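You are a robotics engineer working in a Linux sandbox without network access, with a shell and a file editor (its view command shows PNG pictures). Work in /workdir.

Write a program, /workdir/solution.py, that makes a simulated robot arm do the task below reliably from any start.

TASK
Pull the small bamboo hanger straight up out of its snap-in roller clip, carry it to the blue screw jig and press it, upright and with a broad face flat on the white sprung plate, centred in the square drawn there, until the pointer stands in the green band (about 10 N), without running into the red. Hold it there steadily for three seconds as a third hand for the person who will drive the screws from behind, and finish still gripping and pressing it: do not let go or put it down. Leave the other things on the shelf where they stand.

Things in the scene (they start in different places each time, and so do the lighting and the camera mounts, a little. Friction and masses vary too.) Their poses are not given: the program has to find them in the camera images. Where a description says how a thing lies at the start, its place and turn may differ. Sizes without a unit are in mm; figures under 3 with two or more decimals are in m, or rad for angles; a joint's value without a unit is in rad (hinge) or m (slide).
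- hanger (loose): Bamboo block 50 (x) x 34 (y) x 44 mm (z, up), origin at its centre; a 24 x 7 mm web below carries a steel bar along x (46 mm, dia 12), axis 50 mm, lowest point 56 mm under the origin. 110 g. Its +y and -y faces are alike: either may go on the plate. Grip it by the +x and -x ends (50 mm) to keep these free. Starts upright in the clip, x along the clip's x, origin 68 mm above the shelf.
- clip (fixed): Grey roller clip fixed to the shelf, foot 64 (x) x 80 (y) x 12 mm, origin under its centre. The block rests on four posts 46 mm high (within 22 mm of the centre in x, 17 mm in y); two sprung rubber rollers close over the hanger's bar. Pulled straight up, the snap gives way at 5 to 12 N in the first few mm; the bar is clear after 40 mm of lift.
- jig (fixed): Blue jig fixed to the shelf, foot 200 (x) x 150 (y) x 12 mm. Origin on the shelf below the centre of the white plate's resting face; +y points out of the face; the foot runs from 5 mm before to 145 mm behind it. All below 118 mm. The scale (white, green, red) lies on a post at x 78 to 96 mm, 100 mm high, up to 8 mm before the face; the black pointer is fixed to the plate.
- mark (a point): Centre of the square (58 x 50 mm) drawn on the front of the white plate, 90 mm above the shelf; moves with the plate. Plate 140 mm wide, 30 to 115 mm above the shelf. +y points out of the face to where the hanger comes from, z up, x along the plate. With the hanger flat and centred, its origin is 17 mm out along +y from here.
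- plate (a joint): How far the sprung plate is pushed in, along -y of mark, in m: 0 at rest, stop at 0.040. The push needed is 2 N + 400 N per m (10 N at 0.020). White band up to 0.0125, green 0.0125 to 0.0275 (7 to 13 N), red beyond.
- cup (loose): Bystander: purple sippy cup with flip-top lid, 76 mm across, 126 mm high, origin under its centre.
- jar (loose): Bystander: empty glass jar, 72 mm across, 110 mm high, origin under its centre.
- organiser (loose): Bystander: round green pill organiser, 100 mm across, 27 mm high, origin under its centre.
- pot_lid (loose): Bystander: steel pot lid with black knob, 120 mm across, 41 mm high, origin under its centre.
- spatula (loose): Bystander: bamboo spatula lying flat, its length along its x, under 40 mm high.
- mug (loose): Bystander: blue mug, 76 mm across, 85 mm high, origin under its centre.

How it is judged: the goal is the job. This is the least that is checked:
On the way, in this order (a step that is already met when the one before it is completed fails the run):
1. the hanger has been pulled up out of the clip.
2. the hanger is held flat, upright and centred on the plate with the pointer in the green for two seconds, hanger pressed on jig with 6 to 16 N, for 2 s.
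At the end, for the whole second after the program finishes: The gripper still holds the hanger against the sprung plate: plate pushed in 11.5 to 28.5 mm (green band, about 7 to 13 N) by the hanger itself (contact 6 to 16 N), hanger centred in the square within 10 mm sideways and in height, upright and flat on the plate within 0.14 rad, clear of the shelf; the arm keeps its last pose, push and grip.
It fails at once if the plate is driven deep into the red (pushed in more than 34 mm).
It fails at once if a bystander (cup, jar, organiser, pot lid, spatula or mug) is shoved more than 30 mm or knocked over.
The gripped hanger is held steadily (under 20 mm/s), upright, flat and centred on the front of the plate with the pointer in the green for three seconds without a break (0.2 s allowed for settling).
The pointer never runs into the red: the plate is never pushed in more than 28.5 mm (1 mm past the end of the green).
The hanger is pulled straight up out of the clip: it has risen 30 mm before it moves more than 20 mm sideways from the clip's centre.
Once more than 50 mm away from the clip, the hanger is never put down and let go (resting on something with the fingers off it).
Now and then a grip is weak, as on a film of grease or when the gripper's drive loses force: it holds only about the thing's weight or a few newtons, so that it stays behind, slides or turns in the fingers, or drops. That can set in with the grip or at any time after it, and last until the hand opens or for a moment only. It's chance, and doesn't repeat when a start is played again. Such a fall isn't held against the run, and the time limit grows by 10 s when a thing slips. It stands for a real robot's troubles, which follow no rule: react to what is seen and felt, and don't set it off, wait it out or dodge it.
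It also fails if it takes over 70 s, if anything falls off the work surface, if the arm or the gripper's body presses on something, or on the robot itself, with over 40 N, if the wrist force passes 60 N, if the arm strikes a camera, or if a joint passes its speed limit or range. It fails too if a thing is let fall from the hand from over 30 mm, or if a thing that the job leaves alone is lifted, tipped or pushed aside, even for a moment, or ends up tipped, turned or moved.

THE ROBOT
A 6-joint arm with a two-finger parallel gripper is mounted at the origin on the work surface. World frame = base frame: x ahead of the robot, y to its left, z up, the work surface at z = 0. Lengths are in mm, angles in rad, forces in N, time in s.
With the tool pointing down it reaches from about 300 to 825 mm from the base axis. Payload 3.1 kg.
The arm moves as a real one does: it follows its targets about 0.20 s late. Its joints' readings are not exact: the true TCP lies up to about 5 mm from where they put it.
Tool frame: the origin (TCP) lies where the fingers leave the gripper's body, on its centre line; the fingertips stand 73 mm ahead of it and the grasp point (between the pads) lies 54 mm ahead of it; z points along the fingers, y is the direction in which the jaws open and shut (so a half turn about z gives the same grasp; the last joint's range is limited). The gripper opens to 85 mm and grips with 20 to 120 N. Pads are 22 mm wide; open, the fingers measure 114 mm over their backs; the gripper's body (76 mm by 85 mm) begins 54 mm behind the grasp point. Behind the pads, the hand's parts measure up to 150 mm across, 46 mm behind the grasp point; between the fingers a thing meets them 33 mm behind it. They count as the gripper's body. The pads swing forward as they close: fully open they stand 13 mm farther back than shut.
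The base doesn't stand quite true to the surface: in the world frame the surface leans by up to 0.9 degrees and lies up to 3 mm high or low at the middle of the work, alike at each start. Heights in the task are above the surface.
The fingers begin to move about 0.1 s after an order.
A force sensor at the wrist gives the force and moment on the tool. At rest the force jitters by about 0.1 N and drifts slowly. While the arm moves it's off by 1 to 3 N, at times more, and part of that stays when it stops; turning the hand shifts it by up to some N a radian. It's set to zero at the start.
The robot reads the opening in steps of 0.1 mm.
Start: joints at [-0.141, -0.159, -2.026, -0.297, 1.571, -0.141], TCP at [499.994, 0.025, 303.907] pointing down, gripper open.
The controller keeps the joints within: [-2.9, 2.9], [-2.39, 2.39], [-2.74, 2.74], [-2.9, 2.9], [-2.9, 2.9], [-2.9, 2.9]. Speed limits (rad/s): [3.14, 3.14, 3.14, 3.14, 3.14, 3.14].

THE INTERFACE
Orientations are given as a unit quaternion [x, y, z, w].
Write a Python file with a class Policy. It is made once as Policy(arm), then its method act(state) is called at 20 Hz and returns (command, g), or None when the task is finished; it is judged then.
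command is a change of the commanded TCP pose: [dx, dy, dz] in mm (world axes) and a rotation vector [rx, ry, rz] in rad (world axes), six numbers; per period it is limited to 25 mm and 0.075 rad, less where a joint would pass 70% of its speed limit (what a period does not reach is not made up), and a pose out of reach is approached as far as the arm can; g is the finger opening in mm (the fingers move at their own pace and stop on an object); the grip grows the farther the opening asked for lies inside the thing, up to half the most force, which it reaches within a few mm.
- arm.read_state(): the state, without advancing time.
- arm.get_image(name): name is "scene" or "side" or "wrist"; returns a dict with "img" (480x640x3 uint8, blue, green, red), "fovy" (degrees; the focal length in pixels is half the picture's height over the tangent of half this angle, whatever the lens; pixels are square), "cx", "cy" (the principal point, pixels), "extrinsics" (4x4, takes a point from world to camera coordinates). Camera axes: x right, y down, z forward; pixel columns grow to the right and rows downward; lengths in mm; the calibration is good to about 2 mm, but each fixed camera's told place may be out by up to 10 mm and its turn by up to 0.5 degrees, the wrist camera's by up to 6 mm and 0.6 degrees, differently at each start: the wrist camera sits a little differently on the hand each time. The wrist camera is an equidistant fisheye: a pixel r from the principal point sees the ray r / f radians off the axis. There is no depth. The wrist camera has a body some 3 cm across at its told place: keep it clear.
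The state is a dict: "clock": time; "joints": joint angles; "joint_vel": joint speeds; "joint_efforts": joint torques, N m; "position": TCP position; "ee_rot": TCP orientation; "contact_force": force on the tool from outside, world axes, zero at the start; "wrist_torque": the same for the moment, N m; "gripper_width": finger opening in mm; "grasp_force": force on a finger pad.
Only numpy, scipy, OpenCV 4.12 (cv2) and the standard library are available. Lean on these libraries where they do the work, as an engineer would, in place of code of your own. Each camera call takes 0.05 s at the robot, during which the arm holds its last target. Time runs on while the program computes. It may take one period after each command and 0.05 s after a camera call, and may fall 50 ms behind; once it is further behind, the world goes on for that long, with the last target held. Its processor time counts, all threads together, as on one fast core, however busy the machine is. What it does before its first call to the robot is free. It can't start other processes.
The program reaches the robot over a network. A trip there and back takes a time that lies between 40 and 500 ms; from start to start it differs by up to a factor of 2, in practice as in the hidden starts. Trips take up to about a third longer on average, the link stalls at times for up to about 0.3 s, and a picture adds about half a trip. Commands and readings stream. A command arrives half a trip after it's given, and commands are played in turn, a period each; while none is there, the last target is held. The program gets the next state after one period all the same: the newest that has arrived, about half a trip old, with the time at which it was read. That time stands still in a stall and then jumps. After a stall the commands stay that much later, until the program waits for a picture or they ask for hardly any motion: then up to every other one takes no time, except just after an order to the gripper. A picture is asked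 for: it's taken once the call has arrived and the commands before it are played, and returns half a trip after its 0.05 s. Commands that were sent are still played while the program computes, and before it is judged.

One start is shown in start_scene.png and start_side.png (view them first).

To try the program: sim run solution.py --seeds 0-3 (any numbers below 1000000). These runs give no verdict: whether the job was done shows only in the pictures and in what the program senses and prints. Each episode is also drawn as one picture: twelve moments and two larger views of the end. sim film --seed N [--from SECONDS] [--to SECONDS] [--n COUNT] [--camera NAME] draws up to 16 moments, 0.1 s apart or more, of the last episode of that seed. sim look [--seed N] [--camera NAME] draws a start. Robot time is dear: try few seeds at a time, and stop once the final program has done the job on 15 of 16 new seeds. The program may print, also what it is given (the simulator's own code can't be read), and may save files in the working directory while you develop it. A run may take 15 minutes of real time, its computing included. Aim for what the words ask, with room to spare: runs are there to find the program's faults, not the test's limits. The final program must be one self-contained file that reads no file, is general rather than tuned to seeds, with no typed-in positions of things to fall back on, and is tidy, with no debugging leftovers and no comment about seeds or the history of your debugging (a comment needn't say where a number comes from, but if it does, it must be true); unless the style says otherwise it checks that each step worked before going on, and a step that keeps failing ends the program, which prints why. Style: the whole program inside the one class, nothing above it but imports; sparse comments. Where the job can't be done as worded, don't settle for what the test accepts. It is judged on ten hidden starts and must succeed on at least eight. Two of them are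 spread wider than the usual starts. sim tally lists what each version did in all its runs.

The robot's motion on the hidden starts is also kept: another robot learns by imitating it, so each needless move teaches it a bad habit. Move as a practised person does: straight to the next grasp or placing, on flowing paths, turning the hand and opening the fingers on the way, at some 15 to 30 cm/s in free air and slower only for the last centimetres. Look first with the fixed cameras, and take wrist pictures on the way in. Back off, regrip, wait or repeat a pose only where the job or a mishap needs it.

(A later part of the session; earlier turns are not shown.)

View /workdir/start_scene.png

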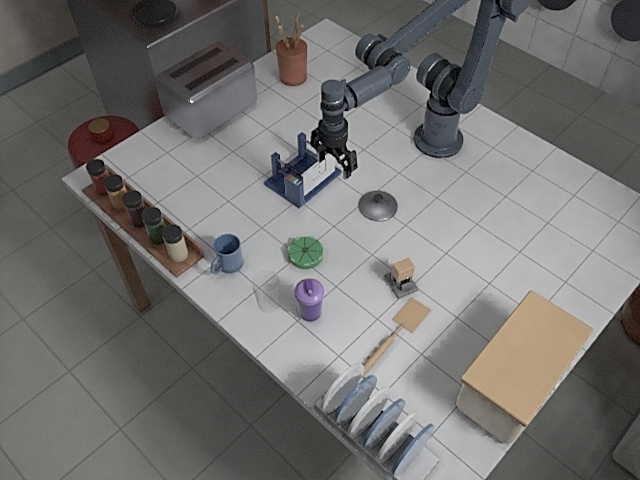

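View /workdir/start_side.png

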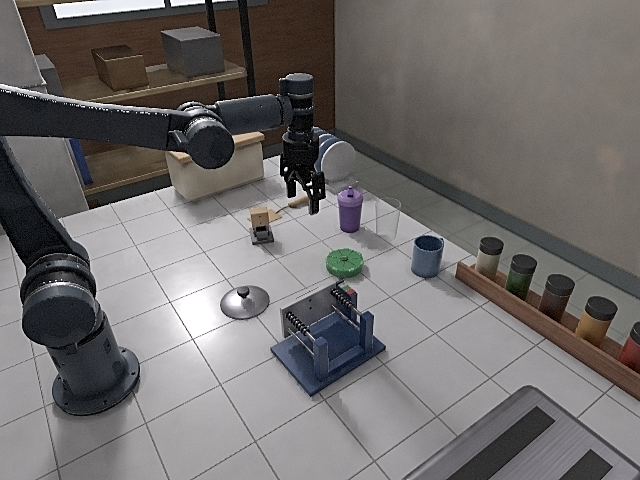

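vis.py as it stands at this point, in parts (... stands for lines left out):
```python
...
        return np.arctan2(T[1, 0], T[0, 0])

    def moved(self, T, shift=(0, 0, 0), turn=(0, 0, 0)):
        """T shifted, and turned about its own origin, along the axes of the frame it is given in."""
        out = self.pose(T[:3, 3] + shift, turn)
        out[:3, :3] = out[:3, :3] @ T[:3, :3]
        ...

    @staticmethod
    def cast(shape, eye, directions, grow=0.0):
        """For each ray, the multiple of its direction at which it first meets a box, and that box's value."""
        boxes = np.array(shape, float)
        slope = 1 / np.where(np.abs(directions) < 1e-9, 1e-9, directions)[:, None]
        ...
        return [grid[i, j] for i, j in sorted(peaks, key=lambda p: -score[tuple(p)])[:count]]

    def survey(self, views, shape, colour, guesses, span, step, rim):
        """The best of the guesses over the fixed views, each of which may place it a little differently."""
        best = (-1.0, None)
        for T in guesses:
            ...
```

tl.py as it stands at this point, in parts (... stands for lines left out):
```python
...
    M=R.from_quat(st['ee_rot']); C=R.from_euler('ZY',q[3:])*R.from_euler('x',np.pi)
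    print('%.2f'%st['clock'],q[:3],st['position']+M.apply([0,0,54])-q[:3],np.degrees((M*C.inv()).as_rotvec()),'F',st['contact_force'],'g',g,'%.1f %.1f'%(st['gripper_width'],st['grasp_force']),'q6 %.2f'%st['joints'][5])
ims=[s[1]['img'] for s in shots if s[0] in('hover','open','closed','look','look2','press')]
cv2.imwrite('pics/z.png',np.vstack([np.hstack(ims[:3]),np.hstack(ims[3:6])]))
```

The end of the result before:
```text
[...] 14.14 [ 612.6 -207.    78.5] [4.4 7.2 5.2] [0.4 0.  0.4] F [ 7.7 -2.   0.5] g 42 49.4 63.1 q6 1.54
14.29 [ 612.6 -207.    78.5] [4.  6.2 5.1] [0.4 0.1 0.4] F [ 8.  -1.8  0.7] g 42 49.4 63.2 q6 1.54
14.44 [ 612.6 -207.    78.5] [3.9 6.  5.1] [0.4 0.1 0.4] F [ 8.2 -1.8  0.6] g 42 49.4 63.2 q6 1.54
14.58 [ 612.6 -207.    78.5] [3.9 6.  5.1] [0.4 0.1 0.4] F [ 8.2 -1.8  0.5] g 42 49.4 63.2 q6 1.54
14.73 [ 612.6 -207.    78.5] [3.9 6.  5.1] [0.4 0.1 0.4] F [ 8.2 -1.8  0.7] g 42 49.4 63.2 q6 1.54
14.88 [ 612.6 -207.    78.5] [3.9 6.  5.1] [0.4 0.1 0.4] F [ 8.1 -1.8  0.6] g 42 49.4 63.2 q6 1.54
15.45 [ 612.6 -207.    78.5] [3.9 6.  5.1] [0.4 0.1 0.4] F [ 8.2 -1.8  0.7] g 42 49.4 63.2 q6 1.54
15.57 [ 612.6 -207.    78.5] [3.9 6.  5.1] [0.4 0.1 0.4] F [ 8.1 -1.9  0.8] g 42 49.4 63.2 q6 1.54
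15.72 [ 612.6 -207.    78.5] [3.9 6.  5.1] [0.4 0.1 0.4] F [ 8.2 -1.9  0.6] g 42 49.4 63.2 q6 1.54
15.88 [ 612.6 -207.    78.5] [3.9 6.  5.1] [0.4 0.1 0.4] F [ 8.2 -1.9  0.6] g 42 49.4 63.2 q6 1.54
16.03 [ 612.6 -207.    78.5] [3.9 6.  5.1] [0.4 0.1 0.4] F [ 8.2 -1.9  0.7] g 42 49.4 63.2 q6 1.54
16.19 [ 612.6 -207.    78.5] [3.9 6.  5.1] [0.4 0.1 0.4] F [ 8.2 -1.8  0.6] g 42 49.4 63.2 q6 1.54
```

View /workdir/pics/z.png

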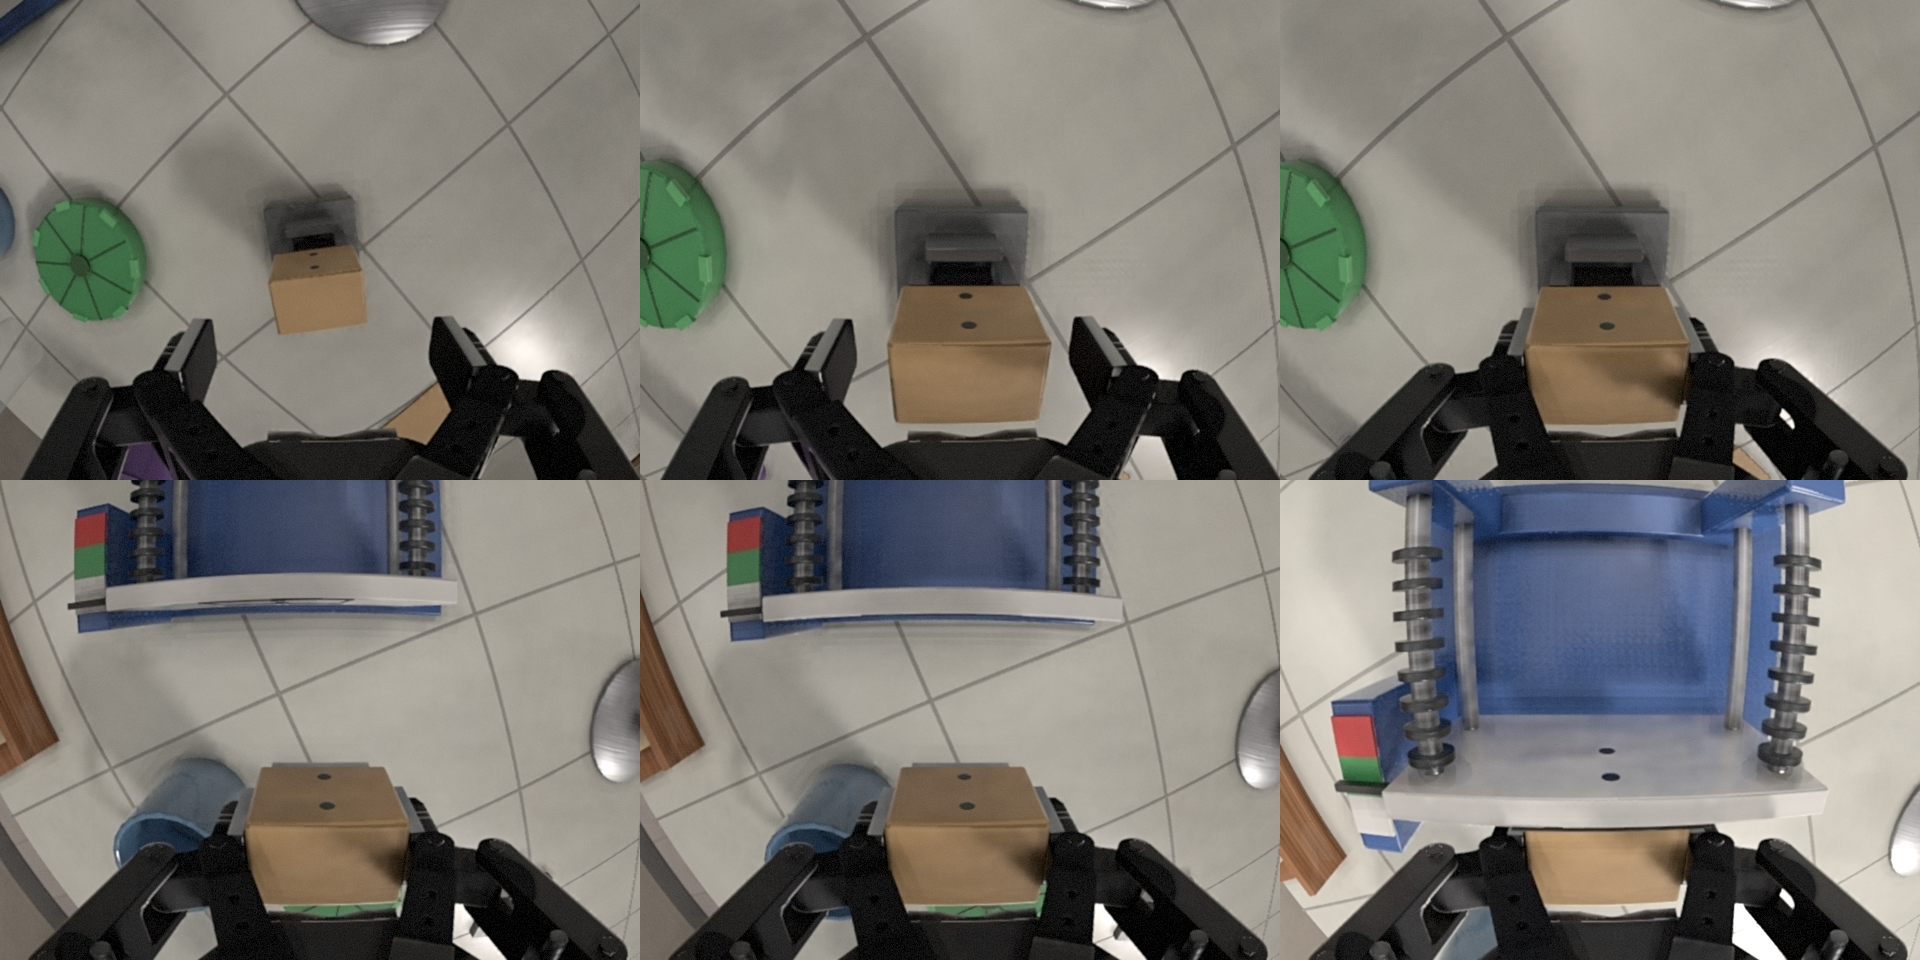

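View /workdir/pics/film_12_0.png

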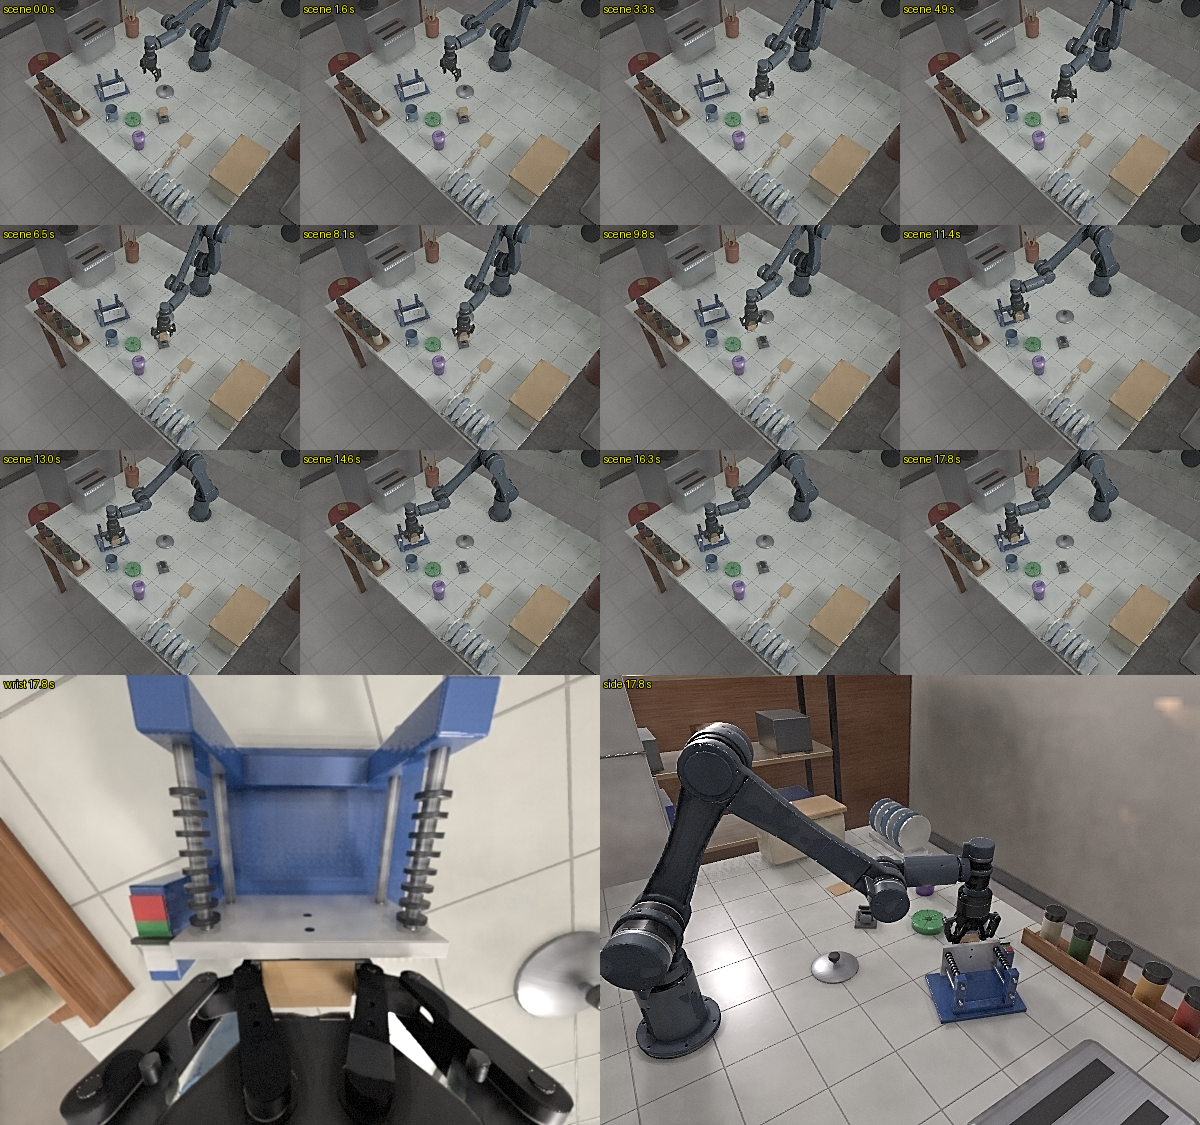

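```bash
cd /workdir; cat > solution.py <<'E'
import cv2
import numpy as np
from scipy.optimize import least_squares
from scipy.spatial.transform import Rotation


class Policy:
    """Pulls the hanger from its clip and holds it pressed on the jig's plate.

    Things are found by matching box models to the pictures. The hand's target is kept as
    (x, y, z of the grasp point, yaw, pitch about the jaw axis); the job is a generator of commands.
    """

    PERIOD = 0.05
    START_TCP = (499.994, 0.025, 303.907)
    GRASP_POINT = 54
    TURN_SPEED = 1.45
    PUSH = 20
    ARM_GIVE = 2
    HOLD_TIME = 3.2
    FIRM_GRIP = 25
    TRIES = 4

    # Shapes are lists of boxes: x0, x1, y0, y1, z0, z1, and the box's value in its colour map.
    BLOCK = [(-25, 25, -17, 17, -22, 22, 1)]
    HANGER = BLOCK + [(-12, 12, -3.5, 3.5, -45, -22, -0.4), (-23, 23, -5, 5, -55, -45, -0.4)]
    SEATED = BLOCK + [(-32, 32, -40, 40, -68, -56, -0.4), (-22, 22, -17, 17, -56, -22, -0.4)]
    FRAME = [(-100, 100, -145, 5, 0, 12, 1), (78, 96, -52, 8, 12, 99.5, 1),
             (48, 68, -132, -116, 12, 116, 1), (-68, -48, -132, -116, 12, 116, 1),
             (78, 96, -17.5, 0, 99.5, 100.5, 0), (78, 96, -32.5, -17.5, 99.5, 100.5, 0),
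             (78, 96, -48, -32.5, 99.5, 100.5, 0)]
    PLATE = [(-70, 70, -10, 0, 30, 115, 0)]
    JIG = FRAME + PLATE

    class Failed(Exception):
        """The job cannot go on."""

    class Lost(Exception):
        """The hanger has left the fingers."""

    def __init__(self, arm):
        cv2.setNumThreads(1)
        self.arm = arm
        self.target = np.r_[np.subtract(self.START_TCP, (0, 0, self.GRASP_POINT)), 0, 0]
        self.opening = 85
        self.grip_width = None
        self.held = None
        self.pad_shift, self.pad_score = np.zeros(3), 0.08
        self.script = self.job()

    def act(self, state):
        self.state = state
        try:
            return next(self.script, None)
        except self.Failed as why:
            print("Stopped:", why)
            return None

    # ---------------------------------------------------------------- the job

    def job(self):
        self.look_around()
        lost_at = None
        for _ in range(self.TRIES):
            try:
                hanger = (yield from self.find_in_clip()) if lost_at is None else None
                if hanger is None:
                    hanger = yield from self.find_fallen(self.seat[:3, 3] if lost_at is None else lost_at)
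                lost_at = None
                yield from self.grasp(hanger)
                trouble = yield from self.carry(hanger)
                if not trouble:
                    trouble = yield from self.press()
                    if not trouble:
                        return
                    print(f"Backing off: {trouble}.")
                    yield from self.back_off()
                print(f"Back to the clip for a new grip: {trouble}.")
                yield from self.reseat()
            except self.Lost:
                print("The hanger slipped out of the fingers.")
                place = self.apply(self.measured(), np.array([0, 0, self.GRASP_POINT]))
                lost_at = place if np.linalg.norm((place - self.seat[:3, 3])[:2]) > 30 else None
                self.grip_width, self.held, self.opening = None, None, 85
        raise self.Failed(f"no lasting hold on the hanger in {self.TRIES} tries")

    def look_around(self):
        for _ in range(3):
            self.first_views = self.fixed_views()
            hanger_score, self.seat = self.find_seat(self.first_views)
            jig_score, self.jig = self.find_jig(self.first_views)
            if min(hanger_score, jig_score) > 0.45:
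                break
        else:
            raise self.Failed(f"the fixed cameras do not show the {'hanger' if hanger_score < jig_score else 'jig'}")
        shot = self.arm.get_image("wrist")
        self.state = self.arm.read_state()
        self.mount = np.linalg.inv(shot["extrinsics"] @ self.measured())
        x, y = self.state["position"][:2]
        self.shoulder_offset = np.hypot(x, y) * np.sin(np.arctan2(y, x) - self.state["joints"][0])
        view = self.wrist_view(shot)
        if self.inside(self.project(view, self.seat[:3, 3]), 45):
            self.see_seated(view)

    def find_in_clip(self):
        for _ in range(2):
            above = self.choose_grasp(self.seat)[0] + (0, 0, 70, 0, 0)
            yield from self.move(*self.way_to(above))
            if self.see_seated(self.wrist_view()):
                return self.seat
        return None

    def find_fallen(self, place):
        floor = self.seat[2, 3] - 68
        yield from self.move(*self.way_to(np.r_[place[:2], floor + 185, self.target[3], 0]))
        for _ in range(3):
            hanger = self.see_loose(self.wrist_view(), place, floor)
            if hanger is not None:
                return hanger
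            moved = self.find_change(floor)
            if moved is not None:
                place = moved
            turn = -np.sign(self.target[3]) * 0.6
            yield from self.move((np.r_[place[:2], floor + 185, self.target[3] + turn, 0], 250))
        raise self.Failed("the hanger cannot be found")

    def grasp(self, hanger):
        goal, width = self.choose_grasp(hanger)
        back = np.r_[-self.tool(goal)[:3, 2], 0, 0]
        legs = [(goal + 42 * back, 180), (goal + 10 * back, 150), (goal, 70)]
        if np.abs(goal - self.target)[3:].max() > 0.5 or np.linalg.norm((goal - self.target)[:2]) > 40:
            over = goal + 70 * back
            legs.insert(0, (np.r_[over[:2], max(over[2], self.target[2] - 30), over[3:]], 200))
            yield from self.move(legs.pop(0))
            hanger = self.refit_loose(self.wrist_view(), hanger)
            goal, width = self.choose_grasp(hanger)
            back = np.r_[-self.tool(goal)[:3, 2], 0, 0]
            legs = [(goal + 42 * back, 180), (goal + 10 * back, 150), (goal, 70)]
        self.opening = width + 18
        yield from self.move(*legs)
        yield from self.wait(0.15)
        for _ in range(3):
            self.opening = width - 10
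            yield from self.wait(1.5, lambda: self.state["grasp_force"] > self.FIRM_GRIP)
            if abs(self.state["gripper_width"] - width) > 5:
                raise self.Lost
            if self.state["grasp_force"] > self.FIRM_GRIP:
                self.grip_width, self.held = width, np.linalg.inv(self.tool(goal)) @ hanger
                return
            print("The grip feels weak: closing anew.")
            self.opening = width + 18
            yield from self.wait(1.5, lambda: self.state["gripper_width"] > width + 12)
        raise self.Failed("the gripper does not close firmly")

    def carry(self, hanger):
        """Lifts the hanger and brings it before the plate. Returns what is wrong with the grip, if anything."""
        start = self.target
        height = max(75, self.seat[2, 3] + 75 - hanger[2, 3])
        legs = [(start + (0, 0, 8, 0, 0), 60), (start + (0, 0, height, 0, 0), 180)]
        if self.grip_width < 45 or self.lean() < -0.15:
            yield from self.move(*legs)
            return "it is not held the right way for pressing"
        yield from self.move(*legs, (self.at_plate(48, 45), 270))
        for _ in range(3):
            view = self.wrist_view()
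            held_seen, jig_seen = self.see_held(view), self.see_jig(view)
            if held_seen and jig_seen:
                return self.grip_trouble()
            yield from self.wait(0.2)
        if not jig_seen:
            raise self.Failed("the wrist camera does not show the jig")
        return "it cannot be made out in the fingers"

    def press(self):
        """Presses and holds. Returns what went wrong, or None once the hold is complete."""
        zero = self.push_force()
        legs = [(self.at_plate(24, 9), 150), (self.at_plate(9, 0), 70), (self.at_plate(-self.PUSH - self.ARM_GIVE, 0), 35)]
        yield from self.move(*legs, stop=lambda: self.push_force() - zero > 16)
        for _ in range(5):
            yield from self.wait(0.4)
            trouble, error = self.check_press()
            if trouble:
                return trouble
            if np.any(np.abs(error) > (5, 3.5, 5)):
                yield from self.move((self.target - np.r_[self.jig[:3, :3] @ error, 0, 0], 25))
                continue
            force = self.push_force()
            if force - zero < 4:
                return "the push is not felt"
            disturbed = yield from self.wait(self.HOLD_TIME, lambda: abs(self.push_force() - force) > 2)
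            trouble, error = self.check_press()
            if trouble or not disturbed and np.all(np.abs(error) < (7, 6, 7)):
                return trouble
        raise self.Failed("the pointer does not settle in the green with the hanger centred")

    def back_off(self):
        out = np.r_[self.jig[:3, 1], 0, 0]
        yield from self.move((self.target + 30 * out, 70), (self.target + 65 * out + (0, 0, 50, 0, 0), 150))
        self.see_held(self.wrist_view())

    def reseat(self):
        """Snaps the hanger back into the clip, the only place where it may be let go."""
        goals = [self.hand_for(T @ np.linalg.inv(self.held)) for T in self.turns(self.seat, (0, np.pi))]
        goal = min((g for g in goals if g is not None), key=lambda g: abs(g[3] - self.target[3]))
        yield from self.move(*self.way_to(goal + (0, 0, 60, 0, 0)))
        self.see_held(self.wrist_view())
        for _ in range(4):
            seat = min(self.turns(self.seat, (0, np.pi)),
                       key=lambda T: -T[:3, 0] @ (self.tool(self.target) @ self.held)[:3, 0])
            goal = self.hand_for(seat @ np.linalg.inv(self.held))
            if goal is None:
                break
            zero = self.state["contact_force"][2]
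            legs = [(goal + (0, 0, 40, 0, 0), 80)] if self.target[2] > goal[2] + 40 else []
            yield from self.move(*legs, (goal - (0, 0, 1.5, 0, 0), 35), stop=lambda: self.state["contact_force"][2] - zero > 25)
            yield from self.wait(0.3)
            view = self.wrist_view()
            self.see_held(view)
            if (view["tool"] @ self.held)[2, 3] < self.seat[2, 3] + 4:
                self.grip_width, self.held, self.opening = None, None, 85
                yield from self.wait(1.5, lambda: self.state["gripper_width"] > 62)
                return
        raise self.Failed("the hanger does not go back into the clip")

    # ---------------------------------------------------------------- grips

    def choose_grasp(self, hanger):
        """The hand's target for gripping the hanger as it stands or lies, and its width between the pads."""
        across = 0 if abs(hanger[2, 0]) < 0.7 else 1
        options = []
        for sign in (1, -1):
            yaw = np.arctan2(-hanger[0, across] * -sign, hanger[1, across] * -sign)
            up = self.pose(rotvec=(0, 0, -yaw))[:3, :3] @ hanger[:3, 2]
            tilt = np.arctan2(up[0], up[2])
            if abs(tilt) < 0.4:
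                pitches = [tilt if abs(tilt) > 0.06 else 0.0]
            else:
                pitches = [np.sign(tilt) * max(abs(tilt) - lean, 0) for lean in (0.8, 0.95, 1.1, 1.25)]
            for pitch in pitches:
                R = self.tool(np.r_[0, 0, 0, yaw, pitch])[:3, :3]
                goal = self.hand_for(self.pose(hanger[:3, 3] + R @ (-2, 0, -7 - self.GRASP_POINT), cv2.Rodrigues(R)[0].ravel()))
                if goal is not None and abs(pitch) < 0.85 and self.clears_jig(goal):
                    turning = abs(goal[3] - self.target[3]) + abs(goal[3] - self.at_jig_yaw())
                    options.append((0.1 * turning + abs(tilt - pitch) + 2 * (tilt < -0.4), goal))
        if not options:
            raise self.Failed("the hanger lies where, or in such a way that, the hand cannot take it and turn it upright")
        return min(options, key=lambda o: o[0])[1], (50, 34)[across]

    def clears_jig(self, goal):
        hand = np.vstack([self.mount[:3, 3] + self.grid((18, 18, 18), 18), self.grid((38, 42, 40), 19) - (0, 0, 40),
                          self.grid((18, 70, 10), 10) + (0, 0, 15), self.grid((10, 45, 20), 5) + (0, 0, 50)])
        points = self.apply(np.linalg.inv(self.jig) @ self.tool(goal), hand)[:, None]
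        boxes = np.array(self.JIG + [(-70, 70, -132, 0, 0, 110, 0)])
        return not np.all((points > boxes[:, 0:6:2]) & (points < boxes[:, 1:6:2]), axis=2).any()

    def lean(self):
        """How far the hand leans away from the camera's side when the hanger is upright."""
        return np.arctan2(self.held[0, 2], -self.held[2, 2])

    def grip_trouble(self):
        lean = self.lean()
        ahead, up = np.array([np.cos(lean), 0, np.sin(lean)]), self.held[:3, 2]
        pads = np.array([(11, 0, 69), (11, 0, 33)]) - self.held[:3, 3]
        if self.state["grasp_force"] < self.FIRM_GRIP:
            return "the grip has gone weak"
        if (pads @ ahead).max() > 15:
            return "it has slid back, so the fingers would meet the plate"
        if not -0.15 < lean < 1.3 or (np.array([0, 0, 69]) - self.held[:3, 3]) @ up > 10:
            return "it has slid or turned too far in the fingers"
        return None

    def at_jig_yaw(self):
        return (self.yaw(self.jig) + np.pi / 2) % (2 * np.pi) - np.pi

    def at_plate(self, gap, above):
        """The hand's target that puts the hanger upright, a gap before the resting plate and above the mark."""
        lean = self.lean()
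        turn = np.r_[0, 0, 0, self.at_jig_yaw(), -lean if abs(lean) > 0.04 else 0]
        offset = self.tool(turn)[:3, :3] @ (self.held[:3, 3] - (0, 0, self.GRASP_POINT))
        goal = self.hand_for(self.moved(self.tool(turn), self.apply(self.jig, np.array([0, 17 + gap, 90 + above])) - offset))
        if goal is None:
            raise self.Failed("the wrist cannot turn to face the plate")
        return goal

    def push_force(self):
        return self.state["contact_force"] @ self.jig[:3, 1]

    def check_press(self):
        """What is wrong with the grip, if anything, and the hanger's offset from its goal in the jig's axes."""
        for _ in range(3):
            view = self.wrist_view()
            depth = self.see_plate(view)
            if depth is not None:
                break
        else:
            raise self.Failed("the pointer cannot be read")
        hanger = np.linalg.inv(self.jig) @ view["tool"] @ self.held
        slide = 17 - depth - hanger[1, 3]
        if depth > 2 and abs(slide) > 2:
            hanger = self.moved(hanger, (0, slide, 0))
        plate = [(-70, 70, -10 - depth, 0.5 - depth, 30, 116, 0)]
        hanger, share = self.fit(self.within(view, self.jig), self.BLOCK, hanger, (0, 0.3, 3, 0, 0, 0), (10, 5, 3),
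                                 [(plate, np.eye(4)), (self.hand_shape(), np.linalg.inv(self.jig) @ view["tool"])])
        self.held = np.linalg.inv(view["tool"]) @ self.jig @ hanger
        return self.grip_trouble(), hanger[:3, 3] - (0, 17 - self.PUSH, 90)

    # ---------------------------------------------------------------- motion

    def tool(self, q):
        down = self.pose((0, 0, self.GRASP_POINT), (np.pi, 0, 0))
        return self.pose(q[:3], (0, 0, q[3])) @ self.pose(rotvec=(0, q[4], 0)) @ down

    def measured(self):
        return self.pose(self.state["position"], Rotation.from_quat(self.state["ee_rot"]).as_rotvec())

    def hand_for(self, tool):
        """The target for a tool pose, or None where the last joint cannot turn so far."""
        wrist = self.apply(tool, np.array([0, 0, -170]))
        base = np.arctan2(wrist[1], wrist[0]) - np.arcsin(self.shoulder_offset / np.hypot(*wrist[:2]))
        last = (base - np.arctan2(tool[0, 1], -tool[1, 1]) + np.pi) % (2 * np.pi) - np.pi
        if abs(last) > 2.8:
            return None
        return np.r_[self.apply(tool, np.array([0, 0, self.GRASP_POINT])), base - last, np.arctan2(-tool[2, 0], -tool[2, 2])]

    def way_to(self, goal):
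        """Legs to a goal in free air, rising first when the hand is low."""
        rise = goal[2] - 25 - self.target[2]
        if rise <= 0:
            return [(goal, 270)]
        out = -self.tool(self.target)[:3, 2]
        return [(self.target + np.r_[0.5 * rise * out[:2], rise, 0, 0], 180), (goal, 270)]

    def step(self, q):
        if self.grip_width and self.state["gripper_width"] < self.grip_width - 5:
            raise self.Lost
        old, new = self.tool(self.target), self.tool(q)
        self.target = q
        return np.r_[new[:3, 3] - old[:3, 3], cv2.Rodrigues(new[:3, :3] @ old[:3, :3].T)[0].ravel()], self.opening

    def move(self, *legs, stop=None):
        """Runs through (target, speed) legs in one motion with rounded corners."""
        steps, at = [], self.target
        for goal, speed in legs:
            change, at = goal - at, goal
            time = max(np.linalg.norm(change[:3]) / speed, np.linalg.norm(change[3:]) / self.TURN_SPEED)
            count = int(time / self.PERIOD) + 1
            steps += [change / count] * count
        kernel = np.hanning(10)[1:-1]
        for change in np.transpose([np.convolve(axis, kernel / kernel.sum()) for axis in np.transpose(steps)]):
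            if stop and stop():
                return
            yield self.step(self.target + change)

    def wait(self, time, until=None):
        """Stays put; returns whether the condition ended the wait."""
        for _ in range(round(time / self.PERIOD)):
            if until and until():
                return True
            yield self.step(self.target)
        return False

    # ---------------------------------------------------------------- finding things

    def fixed_views(self):
        return [self.develop(self.arm.get_image(name), False) for name in ("scene", "side")]

    def wrist_view(self, shot=None):
        """A wrist picture, its camera's place corrected by where the open pads have shown."""
        view = self.develop(shot or self.arm.get_image("wrist"), True)
        self.state = self.arm.read_state()
        if self.grip_width and self.state["gripper_width"] < self.grip_width - 5:
            raise self.Lost
        tool = np.linalg.inv(self.mount @ view["E"])
        if self.state["gripper_width"] > 84.5:
            shift, score = self.find_pads(self.within(view, tool))
            if score > self.pad_score:
                self.pad_shift, self.pad_score = shift, score
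        return dict(view, tool=tool, E=np.linalg.inv(tool @ self.pose(-self.pad_shift) @ self.mount))

    def hand_shape(self):
        half = self.state["gripper_width"] / 2
        return [(-38, 38, -43, 43, -60, 0, 0), (-20, 20, half - 3, 75, -20, 32, 0), (-20, 20, -75, 3 - half, -20, 32, 0),
                (-12, 12, half - 2, half + 15, 20, 69, 0), (-12, 12, -half - 15, 2 - half, 20, 69, 0)]

    def find_pads(self, view):
        outline = np.array([(11, 50.2, 50), (11, 50.2, 60), (11, 42.7, 60), (-11, 42.7, 60), (-11, 42.7, 40)])
        points, normals = [], []
        for side in (1, -1):
            corners = outline * (1, side, 1)
            for a, b in zip(corners, corners[1:]):
                tangent = self.project(view, b) - self.project(view, a)
                points += list(np.linspace(a, b, 8)[1:-1])
                normals += [side * tangent[::-1] * (-1, 1) / np.linalg.norm(tangent)] * 6
        points, normals, shift = np.array(points), np.array(normals), np.zeros(3)
        for span, step, gap in ((9, 1.5, 4), (1.6, 0.4, 1.5)):
            shifts = shift + self.grid((span,) * 3, step)
            pixels = self.project(view, points + shifts[:, None])
            outer, inner = (self.sample(view["light"], pixels + g * normals) for g in (gap, -gap))
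            score = np.clip(outer - inner, -0.2, 0.2).mean(1)
            shift = shifts[score.argmax()]
        return shift, score.max()

    def find_seat(self, views):
        guesses = [T for spot in self.spots(views, "wood", 68, 50, 2)
                   for T in self.turns(self.pose(spot), np.arange(0, np.pi, np.pi / 12))]
        return self.survey(views, self.SEATED, "hanger", guesses, self.grid((16, 16, 0), 4), 10)

    def find_jig(self, views):
        centre = self.pose((0, -70, 20))
        guesses = [T @ np.linalg.inv(centre) for spot in self.spots(views, "blue", 20, 170, 2)
                   for T in self.turns(self.pose(spot), np.arange(0, 2 * np.pi, np.pi / 8))]
        score, jig = self.survey(views, self.JIG, "blue", guesses, self.grid((36, 36, 0), 12), 20)
        if jig is None:
            return score, jig
        guesses = [T @ np.linalg.inv(centre) for T in self.turns(jig @ centre, np.linspace(-0.2, 0.2, 9))]
        return self.survey(views, self.JIG, "blue", guesses, self.grid((15, 15, 0), 5), 20)

    def find_change(self, floor):
        """Where the fixed cameras show bamboo that was not there at the start."""
        views = [dict(now, wood=np.maximum(now["wood"] - cv2.dilate(first["wood"], np.ones((5, 5))), 0))
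                 for now, first in zip(self.fixed_views(), self.first_views)]
        for chosen in (views, views[:1], views[1:]):
            for spot in self.spots(chosen, "wood", floor + 25, 50, 1):
                return spot
        return None

    def see_seated(self, view):
        guesses = self.turns(self.seat, np.arange(0, np.pi, np.pi / 12))
        hanger = self.search(view, self.SEATED, "hanger", guesses, self.grid((28, 28, 0), 4), 8)[0][1]
        hand = [(self.hand_shape(), view["tool"])]
        hanger, share = self.fit(view, self.BLOCK, hanger, (10, 10, 10, 0, 0, 0.2), (12, 8, 4, 3), hand)
        score = self.search(view, self.BLOCK, "wood", [hanger], np.zeros((1, 3)), 5)[0][0]
        found = share > 0.65 and score > 0.6 and abs(hanger[2, 3] - self.seat[2, 3]) < 22
        if found:
            self.jig[2, 3] = hanger[2, 3] - 68
            self.seat = hanger
        return found

    def see_loose(self, view, place, floor):
        tips = [(a, 0, 0) for a in (0, 0.4, 0.8, 1.2, 1.57, np.pi)] + [(0, 1.5, 0)]
        eye = np.linalg.inv(view["E"])[:3, 3]
        found = []
        for spot in self.spots([view], "wood", floor + 25, 50, 3):
            if np.linalg.norm((spot - place)[:2]) < 250:
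                centres = [eye + (spot - eye) * (floor + h - eye[2]) / (spot[2] - eye[2]) for h in (22, 50, 78)]
                guesses = [T for centre in centres for tip in tips
                           for T in self.turns(self.pose(centre, tip), np.arange(0, 2 * np.pi, np.pi / 8))]
                found += self.search(view, self.HANGER, "hanger", guesses, self.grid((9, 9, 0), 3), 8)[:8]
        rated = []
        for _, guess in sorted(found, key=lambda f: -f[0])[:8]:
            hanger, share = self.fit(view, self.BLOCK, guess, (10, 10, 12, 0.2, 0.2, 0.2), (8, 5, 3, 3))
            score = self.search(view, self.HANGER, "hanger", [hanger], np.zeros((1, 3)), 8)[0][0]
            if share > 0.6 and score > 0.6:
                rated.append((score + 0.3 * share, hanger))
        return max(rated, key=lambda r: r[0])[1] if rated else None

    def refit_loose(self, view, hanger):
        guess = self.search(view, self.HANGER, "hanger", [hanger], self.grid((12, 12, 9), 3), 8)[0][1]
        better, share = self.fit(view, self.BLOCK, guess, (6, 6, 6, 0.1, 0.1, 0.1), (12, 6, 3, 3))
        return better if share > 0.6 else hanger

    def see_held(self, view):
        view = self.within(view, view["tool"])
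        hand = [(self.hand_shape(), np.eye(4))]
        spread = (4, 1, 4, 0.01, 0.1, 0.01)
        held, share = self.fit(view, self.BLOCK, self.held, spread, (10, 5, 3), hand)
        if share < 0.8:
            guesses = [self.moved(self.held, turn=(0, a, 0)) for a in np.linspace(-0.75, 0.75, 11)]
            found = self.search(view, self.BLOCK, "wood", guesses, self.grid((21, 0, 33), 3), 6)[:4]
            fits = [self.fit(view, self.BLOCK, guess, spread, (12, 6, 3, 3), hand) for _, guess in found]
            held, share = max(fits + [(held, share)], key=lambda f: f[1])
        if share > 0.55:
            self.held = held
        return share > 0.55

    def see_jig(self, view):
        guesses = self.turns(self.jig, np.linspace(-0.12, 0.12, 7))
        score, jig = self.search(view, self.JIG, "blue", guesses, self.grid((27, 27, 0), 3), 15)[0]
        hand = [(self.hand_shape(), view["tool"]), (self.BLOCK, view["tool"] @ self.held)]
        jig, share = self.fit(view, self.JIG, jig, (10, 10, 10, 0.005, 0.005, 0.1), (12, 8, 4, 3), hand)
        found = score > 0.5 and share > 0.55
        if found:
            self.jig = jig
        return found

    def see_plate(self, view):
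        """How far the plate is pushed in, from the pointer's place on the scale."""
        plate = self.moved(self.jig, -self.PUSH * self.jig[:3, 1])
        hand = [(self.hand_shape(), view["tool"]), (self.BLOCK, view["tool"] @ self.held)]
        jig, share = self.fit(view, self.FRAME, self.jig, (3, 3, 3, 0.005, 0.005, 0.02), (10, 5, 3), hand + [(self.PLATE, plate)])
        if share < 0.4:
            return None
        self.jig = jig
        depths = np.arange(-3, 42, 0.25)
        strip = np.stack(np.meshgrid(np.linspace(81, 93, 7), -5 - depths, [103]), -1)[:, :, 0]
        light = self.sample(view["light"], self.project(view, self.apply(jig, strip))).mean(1)
        light = np.convolve(np.pad(light, 4, "edge"), np.ones(9) / 9, "valid")
        return depths[light.argmin()] if light.min() < 0.7 * np.median(light) else None

    # ---------------------------------------------------------------- matching shapes to pictures

    @staticmethod
    def develop(shot, fisheye):
        """The picture's camera and its colour maps, white-balanced on the shelf."""
        img = cv2.GaussianBlur(shot["img"].astype(np.float32), (0, 0), 0.8)
        pixels = img[::6, ::6].reshape(-1, 3)
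        pixels = pixels[np.ptp(pixels, axis=1) < 0.2 * pixels.max(1)]
        white = np.percentile(pixels, 80, axis=0)
        b, g, r = (c * np.float32(1 / w) for c, w in zip(cv2.split(img), white))
        total, grey = b + g + r + 0.2, (b + g + r) / 3
        warm = (r - b) / total
        wood = np.clip((warm - 0.04) / 0.08, 0, 1) * np.clip((g - b) / total / 0.025, 0, 1)
        dark = np.clip((0.65 - grey) / 0.25, 0, 1)
        blue = np.clip((-warm - 0.03) / 0.07, 0, 1) * np.clip((g - r) / total / 0.02 + 0.5, 0, 1)
        return {"E": np.array(shot["extrinsics"], float), "fisheye": fisheye,
                "f": float(len(img) / 2 / np.tan(np.radians(shot["fovy"]) / 2)),
                "cx": float(shot["cx"]), "cy": float(shot["cy"]),
                "wood": wood, "blue": blue, "hanger": wood - 0.4 * dark * (1 - wood), "light": grey + 2 * np.abs(r - b),
                "features": cv2.merge([0.5 * grey, r - b, g - (r + b) / 2])}

    def spots(self, views, colour, height, size, count):
        """Places within reach where a patch of the colour shows at that height in all the views."""
        grid = np.stack(np.meshgrid(np.arange(0, 900, 10.0), np.arange(-850, 850, 10.0), [height]), -1)[:, :, 0]
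        radius = np.linalg.norm(grid[..., :2], axis=-1)
        score = ((radius > 220) & (radius < 900)).astype(np.float32)
        for view in views:
            pixels = self.project(view, grid)
            seen = self.sample(view[colour], pixels) * self.inside(pixels, 3)
            score *= np.maximum(cv2.GaussianBlur(seen, (0, 0), size / 30) - cv2.GaussianBlur(seen, (0, 0), size / 10), 0)
        least = max(0.15 * score.max(), 0.08 ** len(views))
        peaks = np.argwhere((score == cv2.dilate(score, np.ones((7, 7)))) & (score > least))
        return [grid[i, j] for i, j in sorted(peaks, key=lambda p: -score[tuple(p)])[:count]]

    def survey(self, views, shape, colour, guesses, shifts, rim):
        """The best of the guesses over the fixed views, each of which may place it a little differently."""
        best = (-1.0, None)
        for T in guesses:
            found = [self.search(view, shape, colour, [T], shifts, rim)[0] for view in views]
            places = np.array([f[1][:3, 3] for f in found])
            score = np.mean([f[0] for f in found]) - max(np.ptp(places, axis=0).max() - 30, 0) / 100
            if score > best[0]:
                best = (score, self.moved(T, places.mean(0) - T[:3, 3]))
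        return best

    def search(self, view, shape, colour, guesses, shifts, rim):
        """Tries each guess at each shift; returns (correlation with the colour map, pose), best first."""
        boxes = np.array(shape, float)
        hull = np.stack(np.meshgrid(*zip(boxes[:, 0:6:2].min(0) - rim, boxes[:, 1:6:2].max(0) + rim)), -1).reshape(-1, 3)
        found = []
        for T in guesses:
            outline = np.clip(self.project(view, self.apply(T, hull)), 0, (639, 479))
            pixels = np.stack(np.meshgrid(*np.linspace(outline.min(0), outline.max(0), 24).T), -1).reshape(-1, 2)
            camera = np.linalg.inv(view["E"] @ T)
            eye, directions = camera[:3, 3], self.rays(view, pixels) @ camera[:3, :3].T
            depth, value = self.cast(shape, eye, directions)
            depth = np.where(np.isfinite(depth), depth, self.cast(shape, eye, directions, rim)[0] + rim)
            keep = np.isfinite(depth)
            if keep.sum() < 30 or value[keep].std() == 0:
                found.append((-1.0, T))
                continue
            points = self.apply(T, eye + directions[keep] * depth[keep, None])
            seen = self.sample(view[colour], self.project(view, np.float32(points) + np.float32(shifts)[:, None]))
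            value = value[keep] - value[keep].mean()
            score = seen @ value / (len(value) * value.std() * (seen.std(1) + 0.03))
            found.append((score.max(), self.moved(T, shifts[score.argmax()])))
        return sorted(found, key=lambda f: -f[0])

    def edges(self, view, shape, T, screens=()):
        """Points on the shape's visible edges, in its own frame, and the edges' directions."""
        points, along = [], []
        for box in shape:
            ends = np.reshape(box[:6], (3, 2))
            for axis, length in enumerate(ends[:, 1] - ends[:, 0]):
                if length >= 5:
                    ticks = np.linspace(*ends[axis], int(np.clip(length / 3, 5, 24)) + 2)[1:-1]
                    points.append(np.stack(np.meshgrid(*[ticks if i == axis else ends[i] for i in range(3)]), -1).reshape(-1, 3))
                    along.append(np.tile(np.eye(3)[axis], (len(points[-1]), 1)))
        points, along = np.vstack(points), np.vstack(along)
        keep = self.inside(self.project(view, self.apply(T, points)), 6)
        for boxes, frame in [(shape, T), *screens]:
            eye = np.linalg.inv(view["E"] @ frame)[:3, 3]
            keep &= self.cast(boxes, eye, self.apply(np.linalg.inv(frame) @ T, points) - eye, -0.2)[0] > 1
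        return points[keep], along[keep]

    def fit(self, view, shape, guess, spread, radii, screens=()):
        """Fits the shape's edges to the picture's, looking each radius (pixels) to either side in turn.
        spread: how far the guess may be out, in three shifts and three turns. screens: (shape, pose) that hide it.
        Returns the pose and the share of edge points that found an edge."""
        def at(x):
            return self.moved(guess, *(x * spread).reshape(2, 3))

        def misses(x):
            return np.sum((self.project(view, self.apply(at(x), points)) - found) * normal, axis=1)

        def residuals(x):
            miss = misses(x) * 4 / radius
            return np.r_[0.5 * weight * np.sign(miss) * np.sqrt(np.log1p(miss ** 2)), x]

        x = np.zeros(6)
        for radius in radii:
            points, along = self.edges(view, shape, at(x), screens)
            if len(points) < 10:
                return guess, 0.0
            pixels = self.project(view, self.apply(at(x), points))
            tangent = self.project(view, self.apply(at(x), points + along)) - pixels
            tangent /= np.linalg.norm(tangent, axis=1, keepdims=True) + 1e-9
            normal = tangent[:, ::-1] * (1, -1)
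            steps = np.arange(-radius - 1, radius + 1.1, 0.5)
            strip = pixels[:, None] + steps[:, None] * normal[:, None]
            profile = np.mean([self.sample(view["features"], strip + k * tangent[:, None]) for k in (-1.5, 0, 1.5)], 0)
            contrast, steps = np.linalg.norm(profile[:, 4:] - profile[:, :-4], axis=2), steps[2:-2]
            peak = np.clip((contrast * np.exp(-0.5 * (steps / radius) ** 2)).argmax(1), 1, len(steps) - 2)
            left, top, right = (contrast[np.arange(len(peak)), peak + k] for k in (-1, 0, 1))
            fine = np.clip(0.5 * (right - left) / np.maximum(2 * top - left - right, 1e-6), -1, 1)
            found = pixels + (steps[peak] + 0.5 * fine)[:, None] * normal
            weight = np.clip((top - 0.012) / 0.05, 0, 1)
            x = least_squares(residuals, x, method="lm", max_nfev=40, xtol=1e-3, ftol=1e-3).x
        return at(x), np.mean((np.abs(misses(x)) < 1.5) & (weight > 0.1))

    # ---------------------------------------------------------------- geometry

    @staticmethod
    def pose(position=(0, 0, 0), rotvec=(0, 0, 0)):
        T = np.eye(4)
        T[:3, :3] = cv2.Rodrigues(np.array(rotvec, float))[0]
        T[:3, 3] = position
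        return T

    def moved(self, T, shift=(0, 0, 0), turn=(0, 0, 0)):
        """T shifted, and turned about its own origin, along the axes of the frame it is given in."""
        out = self.pose(T[:3, 3] + shift, turn)
        out[:3, :3] = out[:3, :3] @ T[:3, :3]
        return out

    def turns(self, T, angles):
        return [self.moved(T, turn=(0, 0, a)) for a in angles]

    @staticmethod
    def apply(T, points):
        if points.dtype == np.float32:
            T = np.float32(T)
        return points @ T[:3, :3].T + T[:3, 3]

    @staticmethod
    def yaw(T):
        return np.arctan2(T[1, 0], T[0, 0])

    @staticmethod
    def grid(spans, step):
        return np.stack(np.meshgrid(*[np.arange(-s, s + 0.01, step) for s in spans]), -1).reshape(-1, 3)

    @staticmethod
    def within(view, frame):
        """The view, for things given in another frame."""
        return dict(view, E=view["E"] @ frame)

    def project(self, view, points):
        x, y, z = np.moveaxis(self.apply(view["E"], points), -1, 0)
        if view["fisheye"]:
            r = np.sqrt(x * x + y * y) + 1e-6
            scale = view["f"] * np.arctan2(r, z) / r
        else:
            scale = view["f"] / np.maximum(z, 1)
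        return np.stack([x * scale + view["cx"], y * scale + view["cy"]], -1)

    @staticmethod
    def rays(view, pixels):
        q = (pixels - (view["cx"], view["cy"])) / view["f"]
        if view["fisheye"]:
            r = np.linalg.norm(q, axis=1, keepdims=True) + 1e-9
            q = q * np.tan(r) / r
        return np.c_[q, np.ones(len(q))]

    @staticmethod
    def sample(image, pixels):
        return cv2.remap(image, np.float32(pixels), None, cv2.INTER_LINEAR, borderMode=cv2.BORDER_REPLICATE)

    @staticmethod
    def inside(pixels, margin):
        return np.all((pixels > margin) & (pixels < np.array([639, 479]) - margin), axis=-1)

    @staticmethod
    def cast(shape, eye, directions, grow=0.0):
        """For each ray, the multiple of its direction at which it first meets a box, and that box's value."""
        boxes = np.array(shape, float)
        slope = 1 / np.where(np.abs(directions) < 1e-9, 1e-9, directions)[:, None]
        a, b = (boxes[:, 0:6:2] - grow - eye) * slope, (boxes[:, 1:6:2] + grow - eye) * slope
        near, far = np.minimum(a, b).max(2), np.maximum(a, b).min(2)
        near[(near > far) | (near < 0)] = np.inf
        depth = near.min(1)
        return depth, np.where(np.isfinite(depth), boxes[near.argmin(1), 6], 0)
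E
cat > hooks.py <<'E'

import pickle, os, time
Base = Policy
np.set_printoptions(precision=1, suppress=True, linewidth=170)
class Policy(Base):
    MODE = '@MODE@'
    def __init__(s, arm):
        super().__init__(arm); s.log=[]; s.shots=[]; s.ov=[]; s.t_grip=None; s.inj=0; s.phase=''; s.tag=None
    def fm(s,T): return '%s %s'%(T[:3,3],np.degrees(Rotation.from_matrix(T[:3,:3]).as_euler('ZYX')))
    def say(s,*a): print('%.1f'%s.state['clock'],*a)
    def develop(s,shot,f):
        v=Base.develop(shot,f); v['k']=len(s.shots); s.shots.append(dict(shot=shot,fish=f,ov=[],state=s.state,phase=s.phase)); return v
    def wrist_view(s,shot=None):
        v=super().wrist_view(shot); s.shots[-1].update(E=v['E'],tool=v['tool'],state=s.state,held=s.held,jig=s.jig.copy(),seat=s.seat.copy(),mount=s.mount); return v
    def fit(s,view,shape,guess,spread,radii,screens=()):
        T,q=super().fit(view,shape,guess,spread,radii,screens); s.last=q
        s.shots[view['k']]['ov'].append((view['E'],shape,T,screens,q)); return T,q
    def look_around(s):
        super().look_around(); s.tag='%d_%d'%(s.seat[0,3],s.seat[1,3]); s.say('tag',s.tag,'jig',s.fm(s.jig),'pads',s.pad_shift,'%.2f'%s.pad_score)
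    def see_seated(s,v): r=super().see_seated(v); s.say('seated',r,'%.2f'%s.last,s.fm(s.seat)); return r
    def see_held(s,v):
        h=s.held; r=super().see_held(v); s.say('held',r,'%.2f'%s.last,s.held[:3,3],'was',h[:3,3],'lean %.1f'%np.degrees(s.lean())); return r
    def see_jig(s,v): r=super().see_jig(v); s.say('jig',r,'%.2f'%s.last,s.fm(s.jig)); return r
    def see_plate(s,v): r=super().see_plate(v); s.say('pointer',r,'%.2f'%s.last,s.fm(s.jig)); return r
    def see_loose(s,*a): r=super().see_loose(*a); s.say('loose',None if r is None else s.fm(r)); return r
    def refit_loose(s,*a): r=super().refit_loose(*a); s.say('refit %.2f'%s.last,s.fm(r)); return r
    def check_press(s):
        r=super().check_press(); s.say('check',r,'%.2f'%s.last,'held',s.held[:3,3],'F %.1f'%(s.push_force()-s.f0),'grip %.0f'%s.state['grasp_force']); return r
    def carry(s,h): s.phase='carry'; s.n=0; return (yield from super().carry(h))
    def press(s): s.phase='press'; s.n=0; s.f0=s.push_force(); return (yield from super().press())
    def reseat(s): s.phase='reseat'; s.n=0; return (yield from super().reseat())
    def grasp(s,h): s.phase='grasp'; s.n=0; return (yield from super().grasp(h))
    def inject(s,r):
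        m=s.MODE.split(':')
        if len(m)<4: return r
        # phase:first tick:ticks:opening
        if s.inj==0 and s.phase==m[0] and s.n>=int(m[1]): s.inj=1; s.left=int(m[2]); s.say('INJECT')
        if s.inj==1:
            s.left-=1
            if s.left<0 or s.opening>60: s.inj=2
            else: return r[0],float(m[3])
        return r
    def act(s,state):
        s.n=getattr(s,'n',0)+1
        try: r=super().act(state)
        except Exception:
            import traceback; print(traceback.format_exc()); r=None
        if r is not None: r=s.inject(r)
        s.log.append((state,s.target.copy(),None if r is None else r[1]))
        if r is None:
            s.say('end'); pickle.dump((s.log,s.shots),open('/workdir/rec/r_%s.pkl'%s.tag,'wb'))
        return r
E
cat > dev.sh <<'E'
#!/bin/bash
cd /workdir; (cat solution.py; sed "s/@MODE@/$2/" hooks.py) > dev.py; sim run dev.py --seeds $1
E
cat > ov.py <<'E'
import pickle,sys,numpy as np,cv2
from solution import Policy
P=Policy(None)
ims=[]
for f in sys.argv[1:]:
  log,shots=pickle.load(open('rec/r_%s.pkl'%f,'rb'))
  for s in shots[3:]:
    im=s['shot']['img'].copy(); v=P.develop(s['shot'],s['fish'])
    ov=s['ov']; 
    if len(ov)>3: ov=sorted(ov,key=lambda o:-o[4])[:1]+[o for o in ov if len(o[1])>1]
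    for E,shape,T,scr,q in ov:
        w=dict(v,E=E);p,_=P.edges(w,shape,T,scr)
        for u in P.project(w,P.apply(T,p)): cv2.circle(im,tuple(np.round(u).astype(int)),1,(0,0,255) if len(shape)==1 else (0,255,255),-1)
    cv2.putText(im,'%.1f %s'%(s['state']['clock'],s['phase']),(5,20),0,.7,(0,0,255),2); ims.append(im)
ims=ims[:16]
while len(ims)%4: ims.append(ims[0]*0)
o=np.vstack([np.hstack(ims[i:i+4]) for i in range(0,len(ims),4)])
cv2.imwrite('pics/z.png',cv2.resize(o,None,fx=.78,fy=.78,interpolation=cv2.INTER_AREA))
E
chmod +x dev.sh; ./dev.sh 2-4
```

```text
seed 2: ran (19.96 s, 0.47 s of it while the program computed)
  peaks (forces smoothed over 0.04 s; joint_speed as a share of its limit): {'wrist_N': 10.89, 'joint_speed': 0.52}
  printed:
    1.2 seated True 0.78 [505.2 135.   53.1] [150.4   0.    0. ]
    1.2 tag 505_135 jig [ 430.7 -242.5  -14.9] [-16.8   0.    0. ] pads [-6.4  0.8 -1.8] 0.19
    3.5 seated True 0.82 [504.5 134.1  55.1] [151.4   0.    0. ]
    The hanger slipped out of the fingers.
    7.2 seated True 0.91 [501.  135.6  59.8] [151.1   0.    0. ]
    11.4 held True 0.98 [ 2.2 -0.  64.1] was [ 2.  0. 61.] lean -2.4
    11.4 jig False 0.38 [ 430.7 -242.5   -8.2] [-16.8   0.    0. ]
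    12.2 held True 0.97 [ 2.2 -0.1 64. ] was [ 2.2 -0.  64.1] lean -2.4
    12.2 jig True 0.90 [ 420.8 -260.3   -7.8] [-16.7   0.1  -0.1]
    14.9 pointer 22.5 0.55 [ 421.7 -259.4   -6.8] [-16.5   0.2  -0. ]
    14.9 check (None, array([-0.2, -2.5, -1.7])) 0.00 held [ 5.9 -0.1 63.8] F 10.7 grip 64
    18.5 pointer 22.75 0.57 [ 421.8 -259.4   -7. ] [-16.5   0.3  -0.1]
    18.5 check (None, array([-0.3, -2.6, -1.6])) 0.00 held [ 5.9 -0.1 63.8] F 10.7 grip 64
    18.5 end
seed 3: ran (17.72 s, 0.2 s of it while the program computed)
  peaks (forces smoothed over 0.04 s; joint_speed as a share of its limit): {'wrist_N': 9.8, 'joint_speed': 0.59}
  printed:
    0.9 seated True 0.94 [481.2 246.3  55.4] [-173.9    0.     0. ]
    0.9 tag 481_246 jig [ 614.  -128.5  -12.6] [0. 0. 0.] pads [-1.5  0.4 -4.6] 0.19
    2.7 seated True 0.80 [481.4 240.5  54.8] [-174.4    0.     0. ]
    The hanger slipped out of the fingers.
    6.2 seated True 0.85 [476.4 240.4  57.4] [-175.    0.    0.]
    10.3 held True 0.97 [ 2.8 -0.4 62.2] was [ 2.  0. 61.] lean -1.8
    10.3 jig True 0.86 [ 608.2 -128.2   -7.6] [ 0.4 -0.2 -0.1]
    12.8 pointer 19.75 0.62 [ 609.5 -127.4   -7.8] [ 0.5 -0.6 -0.2]
    12.8 check (None, array([ 0.1,  0.2, -0.5])) 0.00 held [ 4.8 -0.4 62.2] F 10.5 grip 63
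    16.3 pointer 20.0 0.64 [ 609.5 -127.6   -7.7] [ 0.5 -0.8 -0.2]
    16.3 check (None, array([ 0.4,  0.4, -0.7])) 0.00 held [ 4.8 -0.4 62.2] F 10.6 grip 63
    16.3 end
seed 4: ran (15.16 s, 0.28 s of it while the program computed)
  peaks (forces smoothed over 0.04 s; joint_speed as a share of its limit): {'wrist_N': 9.84, 'joint_speed': 0.52}
  printed:
    1.2 seated True 0.92 [530.1 174.5  52.2] [151.8   0.    0. ]
    1.2 tag 530_174 jig [485.  -71.  -15.8] [0. 0. 0.] pads [-1.4  0.4  2.9] 0.14
    3.6 seated True 0.88 [530.7 168.2  61.7] [150.7   0.    0. ]
    7.4 held True 1.00 [ 2.3  0.  62.5] was [ 2.  0. 61.] lean -1.2
    7.4 jig True 0.89 [495.5 -66.   -5.9] [-1.1 -0.1 -0.1]
    10.1 pointer 20.75 0.57 [495.2 -65.2  -4.9] [-1.  -0.1 -0.2]
    10.1 check (None, array([-1.8, -0.8, -3.8])) 0.00 held [ 5.   0.  62.5] F 10.1 grip 64
    13.7 pointer 21.0 0.59 [495.4 -65.3  -5. ] [-1.  -0.2 -0.2]
    13.7 check (None, array([-1.8, -0.8, -3.6])) 0.00 held [ 5.   0.  62.5] F 10.1 grip 64
    13.7 end
seed 2 drawn, picture: /workdir/pics/film_15_2.png
seed 3 drawn, picture: /workdir/pics/film_15_3.png
seed 4 drawn, picture: /workdir/pics/film_15_4.png
3 run
```

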